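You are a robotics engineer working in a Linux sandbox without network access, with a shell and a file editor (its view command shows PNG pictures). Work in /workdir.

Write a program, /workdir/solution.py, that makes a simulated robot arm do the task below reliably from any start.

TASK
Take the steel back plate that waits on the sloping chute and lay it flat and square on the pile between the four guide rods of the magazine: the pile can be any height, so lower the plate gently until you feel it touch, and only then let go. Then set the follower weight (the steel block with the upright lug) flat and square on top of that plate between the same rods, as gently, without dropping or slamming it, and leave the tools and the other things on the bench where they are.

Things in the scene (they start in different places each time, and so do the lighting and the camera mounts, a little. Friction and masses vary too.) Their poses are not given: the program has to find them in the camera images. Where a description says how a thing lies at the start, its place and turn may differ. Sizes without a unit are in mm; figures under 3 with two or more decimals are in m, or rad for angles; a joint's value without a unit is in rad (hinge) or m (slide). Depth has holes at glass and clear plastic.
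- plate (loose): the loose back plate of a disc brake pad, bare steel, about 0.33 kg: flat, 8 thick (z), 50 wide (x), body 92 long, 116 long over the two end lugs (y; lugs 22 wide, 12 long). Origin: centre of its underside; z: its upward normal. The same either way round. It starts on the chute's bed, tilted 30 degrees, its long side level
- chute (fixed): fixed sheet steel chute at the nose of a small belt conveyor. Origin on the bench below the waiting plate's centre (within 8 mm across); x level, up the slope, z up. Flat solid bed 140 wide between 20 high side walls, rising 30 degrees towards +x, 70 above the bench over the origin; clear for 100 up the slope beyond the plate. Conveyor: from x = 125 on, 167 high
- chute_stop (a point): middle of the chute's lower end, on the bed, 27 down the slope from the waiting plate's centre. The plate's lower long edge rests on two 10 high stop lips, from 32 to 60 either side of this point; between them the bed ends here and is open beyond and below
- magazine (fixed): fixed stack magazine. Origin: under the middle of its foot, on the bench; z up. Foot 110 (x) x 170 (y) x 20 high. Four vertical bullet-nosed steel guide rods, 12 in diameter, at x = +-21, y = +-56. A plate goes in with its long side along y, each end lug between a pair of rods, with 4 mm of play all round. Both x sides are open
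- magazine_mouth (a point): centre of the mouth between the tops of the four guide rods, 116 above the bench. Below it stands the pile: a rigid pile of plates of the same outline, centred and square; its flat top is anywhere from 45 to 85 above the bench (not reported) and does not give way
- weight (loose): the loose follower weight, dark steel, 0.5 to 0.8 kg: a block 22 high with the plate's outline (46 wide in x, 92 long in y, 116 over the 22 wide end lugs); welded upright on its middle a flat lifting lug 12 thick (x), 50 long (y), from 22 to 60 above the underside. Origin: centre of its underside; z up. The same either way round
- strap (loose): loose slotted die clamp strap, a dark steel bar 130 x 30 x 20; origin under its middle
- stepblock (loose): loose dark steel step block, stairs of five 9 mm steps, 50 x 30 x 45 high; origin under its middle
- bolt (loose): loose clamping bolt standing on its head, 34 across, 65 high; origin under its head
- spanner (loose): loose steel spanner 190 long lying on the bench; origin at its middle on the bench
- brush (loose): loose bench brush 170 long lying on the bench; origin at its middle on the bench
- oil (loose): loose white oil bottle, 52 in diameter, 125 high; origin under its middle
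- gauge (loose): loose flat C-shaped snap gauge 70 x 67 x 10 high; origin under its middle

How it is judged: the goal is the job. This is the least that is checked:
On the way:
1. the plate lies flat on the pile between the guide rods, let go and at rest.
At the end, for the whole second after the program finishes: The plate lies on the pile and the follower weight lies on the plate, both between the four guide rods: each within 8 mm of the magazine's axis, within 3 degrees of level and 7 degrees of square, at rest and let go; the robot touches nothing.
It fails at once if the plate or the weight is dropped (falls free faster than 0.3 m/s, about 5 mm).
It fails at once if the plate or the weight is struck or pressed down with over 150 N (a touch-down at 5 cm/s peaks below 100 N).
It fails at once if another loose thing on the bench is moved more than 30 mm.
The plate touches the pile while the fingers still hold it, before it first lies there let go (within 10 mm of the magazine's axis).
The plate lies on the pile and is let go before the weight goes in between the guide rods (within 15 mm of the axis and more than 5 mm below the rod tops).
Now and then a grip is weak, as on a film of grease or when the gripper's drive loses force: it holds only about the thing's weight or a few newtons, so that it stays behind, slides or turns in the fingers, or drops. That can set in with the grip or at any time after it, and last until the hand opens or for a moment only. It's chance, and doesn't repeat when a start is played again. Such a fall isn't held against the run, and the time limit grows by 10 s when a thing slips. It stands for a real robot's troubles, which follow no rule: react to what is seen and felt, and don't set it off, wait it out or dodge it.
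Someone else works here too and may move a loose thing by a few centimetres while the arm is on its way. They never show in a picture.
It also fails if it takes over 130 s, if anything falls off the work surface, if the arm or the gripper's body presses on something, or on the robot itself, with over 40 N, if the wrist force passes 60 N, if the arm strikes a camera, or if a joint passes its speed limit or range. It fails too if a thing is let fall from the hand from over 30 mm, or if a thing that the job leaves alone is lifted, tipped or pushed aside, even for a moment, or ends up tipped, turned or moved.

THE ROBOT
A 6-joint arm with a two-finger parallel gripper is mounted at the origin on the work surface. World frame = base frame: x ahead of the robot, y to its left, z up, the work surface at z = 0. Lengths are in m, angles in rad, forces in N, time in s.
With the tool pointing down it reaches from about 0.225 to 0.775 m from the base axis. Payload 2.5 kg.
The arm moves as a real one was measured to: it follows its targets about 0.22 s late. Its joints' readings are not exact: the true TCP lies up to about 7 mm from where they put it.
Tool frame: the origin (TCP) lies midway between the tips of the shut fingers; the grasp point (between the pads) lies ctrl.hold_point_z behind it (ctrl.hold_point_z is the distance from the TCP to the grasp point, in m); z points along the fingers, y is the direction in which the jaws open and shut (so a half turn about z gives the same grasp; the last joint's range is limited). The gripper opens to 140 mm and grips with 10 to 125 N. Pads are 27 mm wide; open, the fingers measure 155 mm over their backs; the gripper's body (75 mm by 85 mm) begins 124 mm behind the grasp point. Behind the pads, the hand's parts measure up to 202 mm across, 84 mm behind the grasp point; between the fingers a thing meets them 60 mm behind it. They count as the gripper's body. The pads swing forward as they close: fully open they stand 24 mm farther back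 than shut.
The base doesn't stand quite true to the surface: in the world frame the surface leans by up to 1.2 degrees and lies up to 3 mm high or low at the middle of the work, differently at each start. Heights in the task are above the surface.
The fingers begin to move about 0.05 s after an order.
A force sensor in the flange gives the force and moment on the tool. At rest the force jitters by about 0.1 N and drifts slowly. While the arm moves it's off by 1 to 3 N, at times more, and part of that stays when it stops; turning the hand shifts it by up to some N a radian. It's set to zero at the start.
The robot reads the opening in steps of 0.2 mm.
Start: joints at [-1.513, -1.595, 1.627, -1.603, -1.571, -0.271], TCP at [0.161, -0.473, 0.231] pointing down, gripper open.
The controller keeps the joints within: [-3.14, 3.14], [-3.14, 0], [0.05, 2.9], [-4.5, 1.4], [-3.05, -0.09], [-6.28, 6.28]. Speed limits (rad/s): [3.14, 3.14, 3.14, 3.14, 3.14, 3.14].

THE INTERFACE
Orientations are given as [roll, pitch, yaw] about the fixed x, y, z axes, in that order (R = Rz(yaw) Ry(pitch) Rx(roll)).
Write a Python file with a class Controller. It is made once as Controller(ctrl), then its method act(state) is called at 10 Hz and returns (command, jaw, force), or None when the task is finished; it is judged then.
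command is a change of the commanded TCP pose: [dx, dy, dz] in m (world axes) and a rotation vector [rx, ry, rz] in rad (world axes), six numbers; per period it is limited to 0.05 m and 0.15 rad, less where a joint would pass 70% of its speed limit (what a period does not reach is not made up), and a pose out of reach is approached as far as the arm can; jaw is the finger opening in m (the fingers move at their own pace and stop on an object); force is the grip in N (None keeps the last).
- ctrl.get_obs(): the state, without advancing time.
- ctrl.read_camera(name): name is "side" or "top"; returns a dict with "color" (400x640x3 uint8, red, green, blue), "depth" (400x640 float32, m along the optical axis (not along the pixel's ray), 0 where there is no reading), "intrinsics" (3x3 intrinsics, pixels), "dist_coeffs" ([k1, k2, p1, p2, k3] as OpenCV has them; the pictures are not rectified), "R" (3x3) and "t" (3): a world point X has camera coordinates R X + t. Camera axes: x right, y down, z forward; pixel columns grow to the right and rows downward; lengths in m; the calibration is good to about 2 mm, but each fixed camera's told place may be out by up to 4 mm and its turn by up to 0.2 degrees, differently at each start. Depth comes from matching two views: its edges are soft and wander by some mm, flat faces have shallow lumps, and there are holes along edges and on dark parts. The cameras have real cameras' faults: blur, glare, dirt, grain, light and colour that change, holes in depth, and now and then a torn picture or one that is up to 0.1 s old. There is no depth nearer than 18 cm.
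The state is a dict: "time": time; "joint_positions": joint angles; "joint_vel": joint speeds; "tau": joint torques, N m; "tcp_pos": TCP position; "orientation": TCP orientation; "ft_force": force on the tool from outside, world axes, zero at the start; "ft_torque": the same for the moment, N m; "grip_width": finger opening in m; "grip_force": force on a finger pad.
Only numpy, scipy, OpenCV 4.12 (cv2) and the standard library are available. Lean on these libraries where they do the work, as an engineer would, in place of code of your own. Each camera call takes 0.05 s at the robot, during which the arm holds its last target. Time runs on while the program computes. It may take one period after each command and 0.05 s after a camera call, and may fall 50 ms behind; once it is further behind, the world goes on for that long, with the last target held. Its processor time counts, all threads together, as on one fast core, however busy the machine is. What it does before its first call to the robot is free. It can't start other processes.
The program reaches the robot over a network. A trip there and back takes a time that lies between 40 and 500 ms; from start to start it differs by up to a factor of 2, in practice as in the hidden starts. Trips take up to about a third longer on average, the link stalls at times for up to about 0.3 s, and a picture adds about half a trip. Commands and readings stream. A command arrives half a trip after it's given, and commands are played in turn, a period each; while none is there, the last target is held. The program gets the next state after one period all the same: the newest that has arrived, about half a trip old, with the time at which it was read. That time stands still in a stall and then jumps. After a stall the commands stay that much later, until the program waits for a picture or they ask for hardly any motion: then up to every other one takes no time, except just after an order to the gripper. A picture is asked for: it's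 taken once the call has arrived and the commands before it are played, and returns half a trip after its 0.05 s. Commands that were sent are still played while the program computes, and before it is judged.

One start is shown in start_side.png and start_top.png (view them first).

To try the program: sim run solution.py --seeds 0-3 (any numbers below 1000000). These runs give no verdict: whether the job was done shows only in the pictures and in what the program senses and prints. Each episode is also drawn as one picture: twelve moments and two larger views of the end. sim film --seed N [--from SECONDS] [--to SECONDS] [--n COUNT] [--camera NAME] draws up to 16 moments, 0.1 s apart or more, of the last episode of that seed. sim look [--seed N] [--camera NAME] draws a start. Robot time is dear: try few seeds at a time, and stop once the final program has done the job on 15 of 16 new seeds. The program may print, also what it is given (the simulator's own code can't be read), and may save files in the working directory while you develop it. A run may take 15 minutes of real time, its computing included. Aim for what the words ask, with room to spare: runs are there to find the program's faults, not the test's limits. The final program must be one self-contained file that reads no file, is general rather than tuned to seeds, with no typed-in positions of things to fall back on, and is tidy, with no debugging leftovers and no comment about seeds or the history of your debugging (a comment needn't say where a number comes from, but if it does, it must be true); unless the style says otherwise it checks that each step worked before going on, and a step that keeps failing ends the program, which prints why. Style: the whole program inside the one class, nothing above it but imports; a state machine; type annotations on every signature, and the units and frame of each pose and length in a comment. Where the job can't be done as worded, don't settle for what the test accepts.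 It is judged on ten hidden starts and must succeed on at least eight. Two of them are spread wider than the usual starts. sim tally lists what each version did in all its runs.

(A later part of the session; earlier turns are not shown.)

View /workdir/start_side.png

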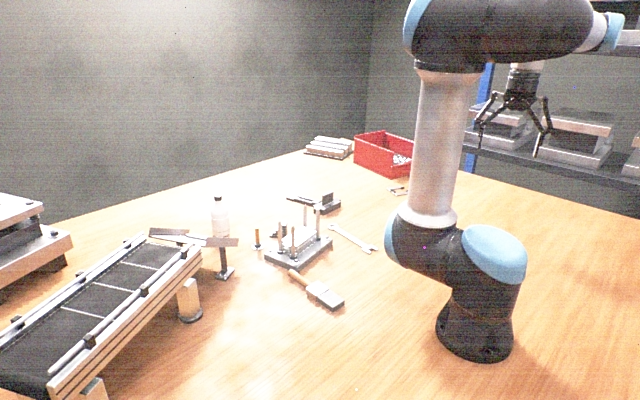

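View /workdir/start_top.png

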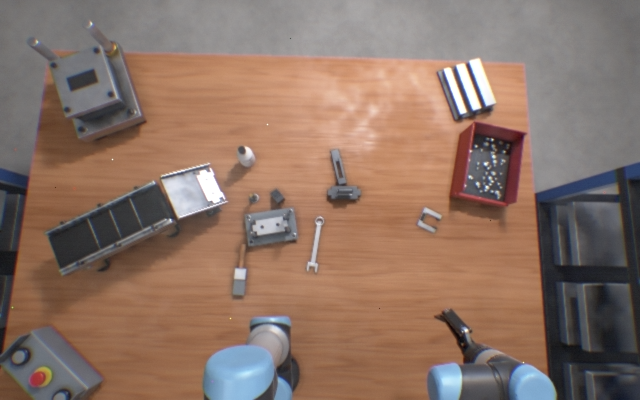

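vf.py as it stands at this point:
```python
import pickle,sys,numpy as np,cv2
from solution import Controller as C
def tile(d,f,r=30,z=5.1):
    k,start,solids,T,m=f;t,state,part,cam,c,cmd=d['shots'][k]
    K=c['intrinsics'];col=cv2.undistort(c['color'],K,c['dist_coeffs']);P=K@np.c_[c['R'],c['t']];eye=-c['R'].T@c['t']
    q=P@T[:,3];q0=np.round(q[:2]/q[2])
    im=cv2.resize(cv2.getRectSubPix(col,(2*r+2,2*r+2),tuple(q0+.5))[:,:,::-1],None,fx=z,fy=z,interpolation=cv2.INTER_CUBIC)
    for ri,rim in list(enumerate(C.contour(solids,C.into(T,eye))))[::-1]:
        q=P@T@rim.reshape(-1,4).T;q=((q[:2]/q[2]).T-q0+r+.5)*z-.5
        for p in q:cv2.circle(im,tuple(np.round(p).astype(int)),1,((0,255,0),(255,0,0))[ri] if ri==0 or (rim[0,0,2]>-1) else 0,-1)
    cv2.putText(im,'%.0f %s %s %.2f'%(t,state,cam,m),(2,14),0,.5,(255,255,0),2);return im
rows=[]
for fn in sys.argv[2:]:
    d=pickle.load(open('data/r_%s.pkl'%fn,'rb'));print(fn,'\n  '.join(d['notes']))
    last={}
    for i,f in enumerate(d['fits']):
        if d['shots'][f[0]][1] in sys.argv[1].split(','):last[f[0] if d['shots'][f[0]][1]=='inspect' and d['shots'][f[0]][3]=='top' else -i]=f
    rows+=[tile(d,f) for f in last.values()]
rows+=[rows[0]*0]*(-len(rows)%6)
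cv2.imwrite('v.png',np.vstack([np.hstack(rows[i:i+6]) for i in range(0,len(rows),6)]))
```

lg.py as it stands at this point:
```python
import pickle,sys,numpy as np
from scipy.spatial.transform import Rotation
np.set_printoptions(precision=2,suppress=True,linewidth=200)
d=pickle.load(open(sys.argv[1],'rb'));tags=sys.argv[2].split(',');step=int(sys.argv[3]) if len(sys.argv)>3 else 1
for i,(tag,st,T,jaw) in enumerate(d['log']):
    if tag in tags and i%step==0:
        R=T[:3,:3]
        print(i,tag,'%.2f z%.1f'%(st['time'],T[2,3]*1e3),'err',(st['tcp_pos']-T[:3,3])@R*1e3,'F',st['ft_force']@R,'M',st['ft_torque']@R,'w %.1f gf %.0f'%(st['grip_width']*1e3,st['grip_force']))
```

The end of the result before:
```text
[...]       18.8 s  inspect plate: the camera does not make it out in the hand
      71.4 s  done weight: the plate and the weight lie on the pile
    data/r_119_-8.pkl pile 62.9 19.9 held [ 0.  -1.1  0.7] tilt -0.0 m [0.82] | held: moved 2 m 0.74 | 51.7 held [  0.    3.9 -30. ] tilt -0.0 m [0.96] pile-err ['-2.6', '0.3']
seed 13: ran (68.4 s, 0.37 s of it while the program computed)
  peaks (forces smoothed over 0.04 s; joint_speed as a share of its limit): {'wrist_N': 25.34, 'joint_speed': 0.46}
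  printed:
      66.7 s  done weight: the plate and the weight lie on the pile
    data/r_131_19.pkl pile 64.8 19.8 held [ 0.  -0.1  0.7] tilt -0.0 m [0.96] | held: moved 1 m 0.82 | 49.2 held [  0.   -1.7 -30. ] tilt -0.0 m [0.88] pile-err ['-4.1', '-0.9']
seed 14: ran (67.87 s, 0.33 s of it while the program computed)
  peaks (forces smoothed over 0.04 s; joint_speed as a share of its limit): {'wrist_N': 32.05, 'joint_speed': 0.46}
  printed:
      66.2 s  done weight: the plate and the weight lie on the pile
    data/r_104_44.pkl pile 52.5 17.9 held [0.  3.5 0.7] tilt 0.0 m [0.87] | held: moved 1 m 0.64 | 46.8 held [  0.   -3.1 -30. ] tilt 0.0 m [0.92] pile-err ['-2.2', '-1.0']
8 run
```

```bash
cd /workdir; python3 vf.py inspect,locate 98_64 119_-8 110_-12 | grep -E "^[0-9]|learn"; python3 lg.py data/r_110_-12.pkl graspp | awk '$3>15.5&&$3<18.5' ; python3 lg.py data/r_98_64.pkl graspp,inspectp,insertp,recoverp 3 | awk '$3>9&&$3<28'; python3 - <<'E'
import pickle,cv2,numpy as np
d=pickle.load(open('/workdir/data/r_110_-12.pkl','rb'));e=pickle.load(open('/workdir/data/r_98_64.pkl','rb'))
a=[s[4]['color'] for s in d['shots'] if s[1]=='locate' and s[2]=='weight'][:2];b=[s[4]['color'] for s in e['shots'] if s[1]=='inspect'][:2]
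cv2.imwrite('/workdir/v2.png',np.vstack([np.hstack(a),np.hstack(b)])[:,:,::-1])
E
```

View /workdir/v.png

View /workdir/v2.png

```text
98_64 0.0 survey
  14.8 learn [-0.19 -0.46  0.87] 7.1 -> [-1.3 -3.1  5.9]
  22.7 learn [-0.98  0.22 -0.  ] 4.2 -> [-5.2 -2.1  5.7]
  22.7 learn [-1.16 -0.62 -0.01] -12.0 -> [-3.  7. 10.]
119_-8 0.0 survey
  12.0 learn [ 0.13 -0.47  0.87] -6.0 -> [-0.7  2.7 -5. ]
  19.9 learn [ 0.97 -0.23  0.  ] 0.7 -> [-0.   2.6 -5.2]
  19.9 learn [-0.73  0.69 -0.01] -3.1 -> [-0.6  0.1 -6.2]
  32.5 learn [-0.01  0.01  1.  ] -2.6 -> [-1.  -1.6 -8.6]
  51.7 learn [ 0.97 -0.23  0.  ] -1.4 -> [-1.9 -1.4 -8.6]
  68.3 learn [-0.01  0.01  1.  ] 0.3 -> [-1.9 -1.4 -8.3]
110_-12 0.0 survey
  15.3 learn [ 0.08 -0.5   0.86] 2.2 -> [ 0.2 -1.1  1.8]
  30.3 learn [ 0.08 -0.5   0.86] 0.1 -> [ 0.2 -1.1  1.9]
  37.1 learn [-0.98 -0.2  -0.  ] 3.6 -> [-3.3 -1.8  1.9]
  37.1 learn [-0.79 -1.11 -0.  ] 0.6 -> [-3.2 -2.3  1.6]
  50.7 learn [ 0.01 -0.01  1.  ] -3.1 -> [-2.9 -3.5 -1.1]
  73.5 learn [-0.98 -0.2  -0.  ] -0.5 -> [-2.6 -3.4 -1.1]
  92.9 learn [ 0.01 -0.01  1.  ] 0.2 -> [-2.6 -3.4 -0.9]
131 graspp 15.57 z76.7 err [ 3.02  0.05 -5.31] F [ 2.05 -6.01 12.09] M [-2.15 -0.57  0.36] w 78.0 gf 6
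132 graspp 15.67 z78.3 err [ 6.07  0.08 -5.35] F [ 2.2  -7.43 14.91] M [-2.64 -0.49  0.41] w 78.0 gf 7
133 graspp 15.78 z78.3 err [ 6.05  0.1  -5.38] F [ 2.26 -9.3  17.75] M [-3.23 -0.39  0.5 ] w 78.0 gf 9
134 graspp 15.88 z78.3 err [ 6.09  0.11 -5.33] F [ 2.49 -8.05 15.52] M [-2.89 -0.51  0.45] w 78.0 gf 8
135 graspp 15.97 z78.3 err [ 6.17  0.01 -5.05] F [ 2.26 -1.2   1.98] M [-0.49 -1.02  0.14] w 78.0 gf 1
136 graspp 16.07 z78.3 err [ 6.13 -0.02 -3.79] F [1.88 0.77 0.31] M [ 0.02 -0.93  0.08] w 78.0 gf 0
137 graspp 16.17 z78.3 err [ 5.92  0.01 -1.96] F [2.24 0.56 0.05] M [ 0.04 -0.94  0.08] w 78.0 gf 0
138 graspp 16.27 z78.3 err [ 4.51  0.01 -0.87] F [2.12 0.53 0.2 ] M [ 0.03 -0.94  0.07] w 78.0 gf 0
139 graspp 16.37 z78.3 err [ 2.45  0.02 -0.35] F [1.79 0.97 0.11] M [ 0.02 -0.91  0.09] w 71.2 gf 0
140 graspp 16.47 z78.3 err [ 1.08  0.01 -0.13] F [ 1.82  0.95 -0.  ] M [ 0.02 -0.91  0.1 ] w 64.2 gf 0
141 graspp 16.57 z78.3 err [ 0.45  0.   -0.05] F [ 1.73  0.82 -0.23] M [ 0.02 -0.92  0.08] w 57.2 gf 0
142 graspp 16.68 z78.3 err [0.38 0.02 0.04] F [3.67 0.64 1.03] M [-0.06 -1.62  0.1 ] w 50.0 gf 1
143 graspp 16.77 z78.3 err [0.37 0.28 0.49] F [3.67 0.31 5.73] M [-0.11 -1.68  0.08] w 47.1 gf 46
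144 graspp 16.87 z78.3 err [0.36 0.28 0.48] F [3.74 0.36 5.2 ] M [-0.11 -1.7   0.1 ] w 47.1 gf 46
145 graspp 16.97 z79.4 err [ 0.93  0.29 -0.47] F [4.01 0.36 5.22] M [-0.1  -1.71  0.09] w 47.1 gf 46
146 graspp 17.07 z82.1 err [ 2.34  0.34 -2.86] F [3.84 0.51 5.49] M [-0.1  -1.72  0.08] w 47.1 gf 46
147 graspp 17.17 z85.8 err [ 4.17  0.38 -5.98] F [ 3.36  1.05 -0.46] M [ 0.17 -1.57  0.09] w 47.8 gf 36
148 graspp 17.27 z89.4 err [ 5.98  0.32 -9.3 ] F [3.64 0.92 2.57] M [ 0.14 -1.6   0.07] w 48.8 gf 22
149 graspp 17.37 z92.1 err [  7.39   0.36 -11.7 ] F [3.52 1.1  2.58] M [ 0.12 -1.6   0.08] w 48.8 gf 21
150 graspp 17.48 z93.3 err [  7.96   0.37 -12.65] F [3.78 1.01 2.55] M [ 0.12 -1.61  0.08] w 48.8 gf 21
151 graspp 17.57 z96.5 err [  9.52   0.35 -15.39] F [3.61 1.43 0.67] M [ 0.2  -1.64  0.08] w 48.8 gf 21
152 graspp 17.67 z104.9 err [ 13.44   0.07 -22.48] F [ 3.8   0.53 -1.66] M [ 0.03 -1.58  0.09] w 48.8 gf 21
153 graspp 17.77 z116.8 err [ 18.48  -0.01 -31.33] F [ 3.84  0.63 -1.9 ] M [ 0.02 -1.57  0.09] w 48.8 gf 20
154 graspp 17.88 z130.5 err [ 23.94  -0.02 -40.85] F [ 3.86  0.83 -1.77] M [ 0.04 -1.57  0.09] w 48.8 gf 18
155 graspp 17.97 z144.1 err [ 29.31  -0.02 -50.18] F [ 7.3  -0.54  6.31] M [-0.22 -2.8   0.09] w 47.7 gf 13
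72 graspp 9.10 z72.5 err [-0.  -0.   1.8] F [1.97 1.47 0.26] M [-0.03 -0.91 -0.04] w 78.0 gf 0
75 graspp 9.40 z71.8 err [ 0.   -0.    1.79] F [1.32 1.35 0.15] M [-0.01 -0.92 -0.02] w 78.0 gf 0
78 graspp 9.69 z71.1 err [-0.   0.   1.8] F [1.39 1.09 0.37] M [-0.02 -0.92 -0.03] w 78.0 gf 0
81 graspp 10.00 z70.4 err [0.  0.  1.8] F [1.2  0.77 0.27] M [-0.01 -0.93 -0.03] w 78.0 gf 0
84 graspp 10.29 z69.7 err [ 0.  -0.   1.8] F [1.07 1.39 0.76] M [-0.01 -0.91 -0.03] w 78.0 gf 0
87 graspp 10.59 z69.0 err [0.  0.  1.8] F [1.16 1.21 0.37] M [-0.02 -0.92 -0.03] w 78.0 gf 0
90 graspp 10.89 z68.3 err [ 0.  -0.   1.8] F [1.53 1.42 0.4 ] M [-0.02 -0.92 -0.02] w 78.0 gf 0
93 graspp 11.19 z67.6 err [ 0.  -0.   1.8] F [1.4  1.45 0.08] M [-0.02 -0.93 -0.03] w 78.0 gf 0
96 graspp 11.49 z66.9 err [ 0.  -0.   1.8] F [1.7  1.82 0.3 ] M [-0.02 -0.93 -0.04] w 78.0 gf 0
99 graspp 11.79 z66.2 err [ 0.  -0.   1.8] F [1.6  1.87 0.22] M [-0.02 -0.92 -0.02] w 78.0 gf 0
102 graspp 12.10 z65.5 err [-0.  -0.   1.8] F [1.27 1.43 0.28] M [-0.02 -0.92 -0.02] w 78.0 gf 0
105 graspp 12.39 z64.8 err [ 0.   -0.01  1.8 ] F [1.62 1.95 0.22] M [-0.02 -0.93 -0.03] w 78.0 gf 0
108 graspp 12.69 z64.1 err [-0.  -0.   1.8] F [ 1.93  1.72 -0.11] M [-0.03 -0.92 -0.03] w 78.0 gf 0
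111 graspp 13.00 z63.4 err [ 0.   -0.01  1.8 ] F [ 1.55  1.49 -0.09] M [-0.03 -0.92 -0.02] w 78.0 gf 0
114 graspp 13.30 z62.7 err [0.  0.  1.8] F [1.31 1.31 0.01] M [-0.02 -0.92 -0.03] w 78.0 gf 0
117 graspp 13.60 z62.0 err [ 0.  -0.   1.8] F [ 1.47  1.03 -0.1 ] M [-0.03 -0.92 -0.02] w 78.0 gf 0
120 graspp 13.90 z61.3 err [-0.   -0.01  1.8 ] F [ 1.59  1.4  -0.36] M [-0.02 -0.93 -0.03] w 78.0 gf 0
123 graspp 14.19 z60.6 err [ 0.  -0.   1.8] F [ 1.44  1.46 -0.04] M [-0.02 -0.92 -0.02] w 78.0 gf 0
126 graspp 14.49 z59.9 err [ 0.  -0.   1.8] F [1.62 1.27 0.3 ] M [-0.02 -0.92 -0.02] w 78.0 gf 0
129 graspp 14.79 z61.0 err [-0.05  0.02 -0.14] F [ 2.91 -1.13  8.56] M [-0.9  -1.22  0.08] w 78.0 gf 4
132 graspp 15.10 z66.8 err [ 2.67  0.13 -5.41] F [ 10.14 -11.29  35.48] M [-4.27 -2.63  0.47] w 78.0 gf 17
135 graspp 15.40 z68.3 err [ 5.99  0.04 -4.89] F [1.32 1.48 0.02] M [ 0.   -0.94 -0.02] w 78.0 gf 0
138 graspp 15.69 z68.3 err [ 4.07  0.03 -0.74] F [ 1.62  1.74 -0.38] M [-0.02 -0.93 -0.01] w 78.0 gf 0
141 graspp 16.00 z68.3 err [ 0.35 -0.01 -0.04] F [ 1.52  1.6  -0.24] M [-0.03 -0.92 -0.02] w 57.0 gf 0
144 graspp 16.30 z68.3 err [-0.06  0.47  0.39] F [ 4.05  0.81 10.24] M [-0.34 -1.74 -0.03] w 47.3 gf 44
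147 graspp 16.59 z75.8 err [ 3.66  0.38 -6.13] F [ 3.98  0.73 10.37] M [-0.35 -1.77 -0.03] w 47.3 gf 44
150 graspp 16.90 z83.3 err [  7.37   0.25 -12.57] F [3.09 2.67 3.42] M [ 0.31 -1.52 -0.03] w 47.3 gf 44
153 graspp 17.20 z108.2 err [ 17.52  -0.47 -29.92] F [ 4.06  1.52 -3.36] M [-0.03 -1.52 -0.04] w 47.1 gf 45
156 graspp 17.49 z149.8 err [ 34.31  -0.56 -58.95] F [ 3.43  1.59 -3.86] M [-0.04 -1.53 -0.05] w 47.1 gf 45
159 inspectp 17.80 z162.1 err [ 29.44  -1.55 -52.67] F [ 2.76  1.99 -2.97] M [-0.03 -1.57 -0.04] w 47.1 gf 45
162 inspectp 18.09 z162.1 err [ -1.92 -17.64 -27.29] F [ 3.38  1.3  -2.87] M [ 0.03 -1.49  0.01] w 47.1 gf 45
165 inspectp 18.39 z161.9 err [-33.9  -52.08 -21.6 ] F [ 2.78  1.41 -3.56] M [ 0.11 -1.45  0.06] w 47.1 gf 45
168 inspectp 18.70 z161.7 err [-53.41 -89.75 -29.64] F [ 2.31  1.23 -3.74] M [ 0.21 -1.45  0.15] w 47.1 gf 45
171 inspectp 19.00 z161.5 err [ -63.96 -120.65  -35.09] F [ 2.83  1.02 -3.63] M [ 0.32 -1.43  0.19] w 47.1 gf 45
174 inspectp 19.29 z161.3 err [ -68.32 -144.06  -37.28] F [ 1.71  0.38 -3.  ] M [ 0.42 -1.39  0.23] w 47.1 gf 45
177 inspectp 19.60 z161.0 err [ -66.93 -154.28  -36.35] F [ 2.94  1.04 -3.58] M [ 0.46 -1.38  0.24] w 47.1 gf 45
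180 inspectp 19.90 z160.8 err [ -63.06 -156.21  -34.08] F [ 3.43  2.06 -3.61] M [ 0.5  -1.38  0.23] w 47.1 gf 45
183 inspectp 20.20 z160.5 err [ -57.38 -148.54  -30.86] F [ 1.77  0.68 -2.99] M [ 0.49 -1.37  0.23] w 47.1 gf 45
186 inspectp 20.49 z160.3 err [ -50.89 -133.82  -27.27] F [ 3.63  0.12 -2.54] M [ 0.46 -1.4   0.21] w 47.1 gf 45
189 inspectp 20.80 z160.2 err [ -41.98 -106.73  -22.5 ] F [ 4.29  0.2  -2.27] M [ 0.39 -1.42  0.16] w 47.1 gf 45
192 inspectp 21.10 z160.1 err [-31.08 -74.05 -16.78] F [ 4.79 -0.02 -2.92] M [ 0.29 -1.46  0.09] w 47.1 gf 45
195 inspectp 21.40 z160.1 err [-16.44 -35.86  -9.13] F [ 4.28  0.52 -2.57] M [ 0.17 -1.49  0.03] w 47.1 gf 45
198 inspectp 21.69 z160.1 err [ -4.66 -10.16  -2.93] F [ 5.    0.04 -2.07] M [ 0.07 -1.5  -0.03] w 47.1 gf 45
201 inspectp 22.00 z160.1 err [-0.06 -1.07 -0.51] F [ 5.01 -0.4  -1.78] M [-0.01 -1.49 -0.04] w 47.1 gf 45
204 insertp 22.90 z156.7 err [ 26.42 -11.29  13.69] F [ 4.1  -0.42 -3.12] M [-0.03 -1.48 -0.04] w 47.1 gf 45
207 insertp 23.19 z150.3 err [ 81.73 -31.55  20.68] F [ 3.68 -0.32 -3.84] M [-0.06 -1.55 -0.02] w 47.1 gf 45
210 insertp 23.49 z146.9 err [ 93.34 -34.    11.86] F [ 4.13 -0.81 -4.43] M [-0.07 -1.38 -0.01] w 47.1 gf 45
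213 insertp 23.80 z138.3 err [ 42.82 -14.11  15.01] F [ 2.48 -0.38 -3.01] M [ 0.02 -0.51 -0.02] w 47.1 gf 45
216 insertp 24.09 z124.1 err [ 6.85 -2.09 23.47] F [ 0.15 -0.19 -3.42] M [ 0.03  0.13 -0.01] w 47.1 gf 45
219 insertp 24.40 z119.9 err [ 0.57 -0.25 20.13] F [ 1.14 -0.37 -3.14] M [-0.02  0.03 -0.01] w 47.1 gf 45
222 insertp 24.70 z119.9 err [ 0.21 -0.14  6.99] F [ 1.77  0.25 -3.35] M [-0.03  0.02 -0.01] w 47.1 gf 45
225 insertp 25.00 z119.9 err [ 0.23 -0.16  0.36] F [ 1.08  0.13 -3.43] M [-0.03  0.01 -0.01] w 47.1 gf 45
228 insertp 25.30 z118.4 err [ 0.19 -0.13  1.21] F [ 0.64  0.28 -3.24] M [-0.03  0.01 -0.01] w 47.1 gf 45
231 insertp 25.59 z116.9 err [ 0.17 -0.12  2.64] F [ 0.68  0.31 -2.59] M [-0.04 -0.02 -0.01] w 47.1 gf 45
234 recoverp 25.90 z129.5 err [ -0.04   0.04 -10.65] F [ 1.5  -0.44  3.78] M [-0.08 -0.31 -0.04] w 47.1 gf 45
237 recoverp 26.20 z163.2 err [ -0.36   0.29 -45.13] F [ 2.59 -1.26 11.65] M [-0.13 -0.63 -0.07] w 47.1 gf 46
240 inspectp 26.49 z165.3 err [-13.83   1.7  -41.4 ] F [ 1.29 -0.21 -3.42] M [-0.03  0.02 -0.01] w 47.1 gf 45
243 inspectp 26.80 z159.5 err [-69.22  10.26 -29.6 ] F [ 1.52 -0.08 -2.02] M [-0.02  0.01 -0.02] w 47.1 gf 45
246 inspectp 27.09 z156.1 err [-89.09  15.57 -39.57] F [ 0.48  0.58 -3.55] M [-0.    0.08 -0.01] w 47.1 gf 45
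249 inspectp 27.39 z156.1 err [-43.79   9.96 -17.94] F [ 4.87 -0.   -2.91] M [ 0.02 -0.85 -0.02] w 47.1 gf 45
252 inspectp 27.69 z156.1 err [-5.83  1.76 -2.43] F [ 5.47 -0.33 -2.32] M [-0.06 -1.61 -0.02] w 47.1 gf 45
```

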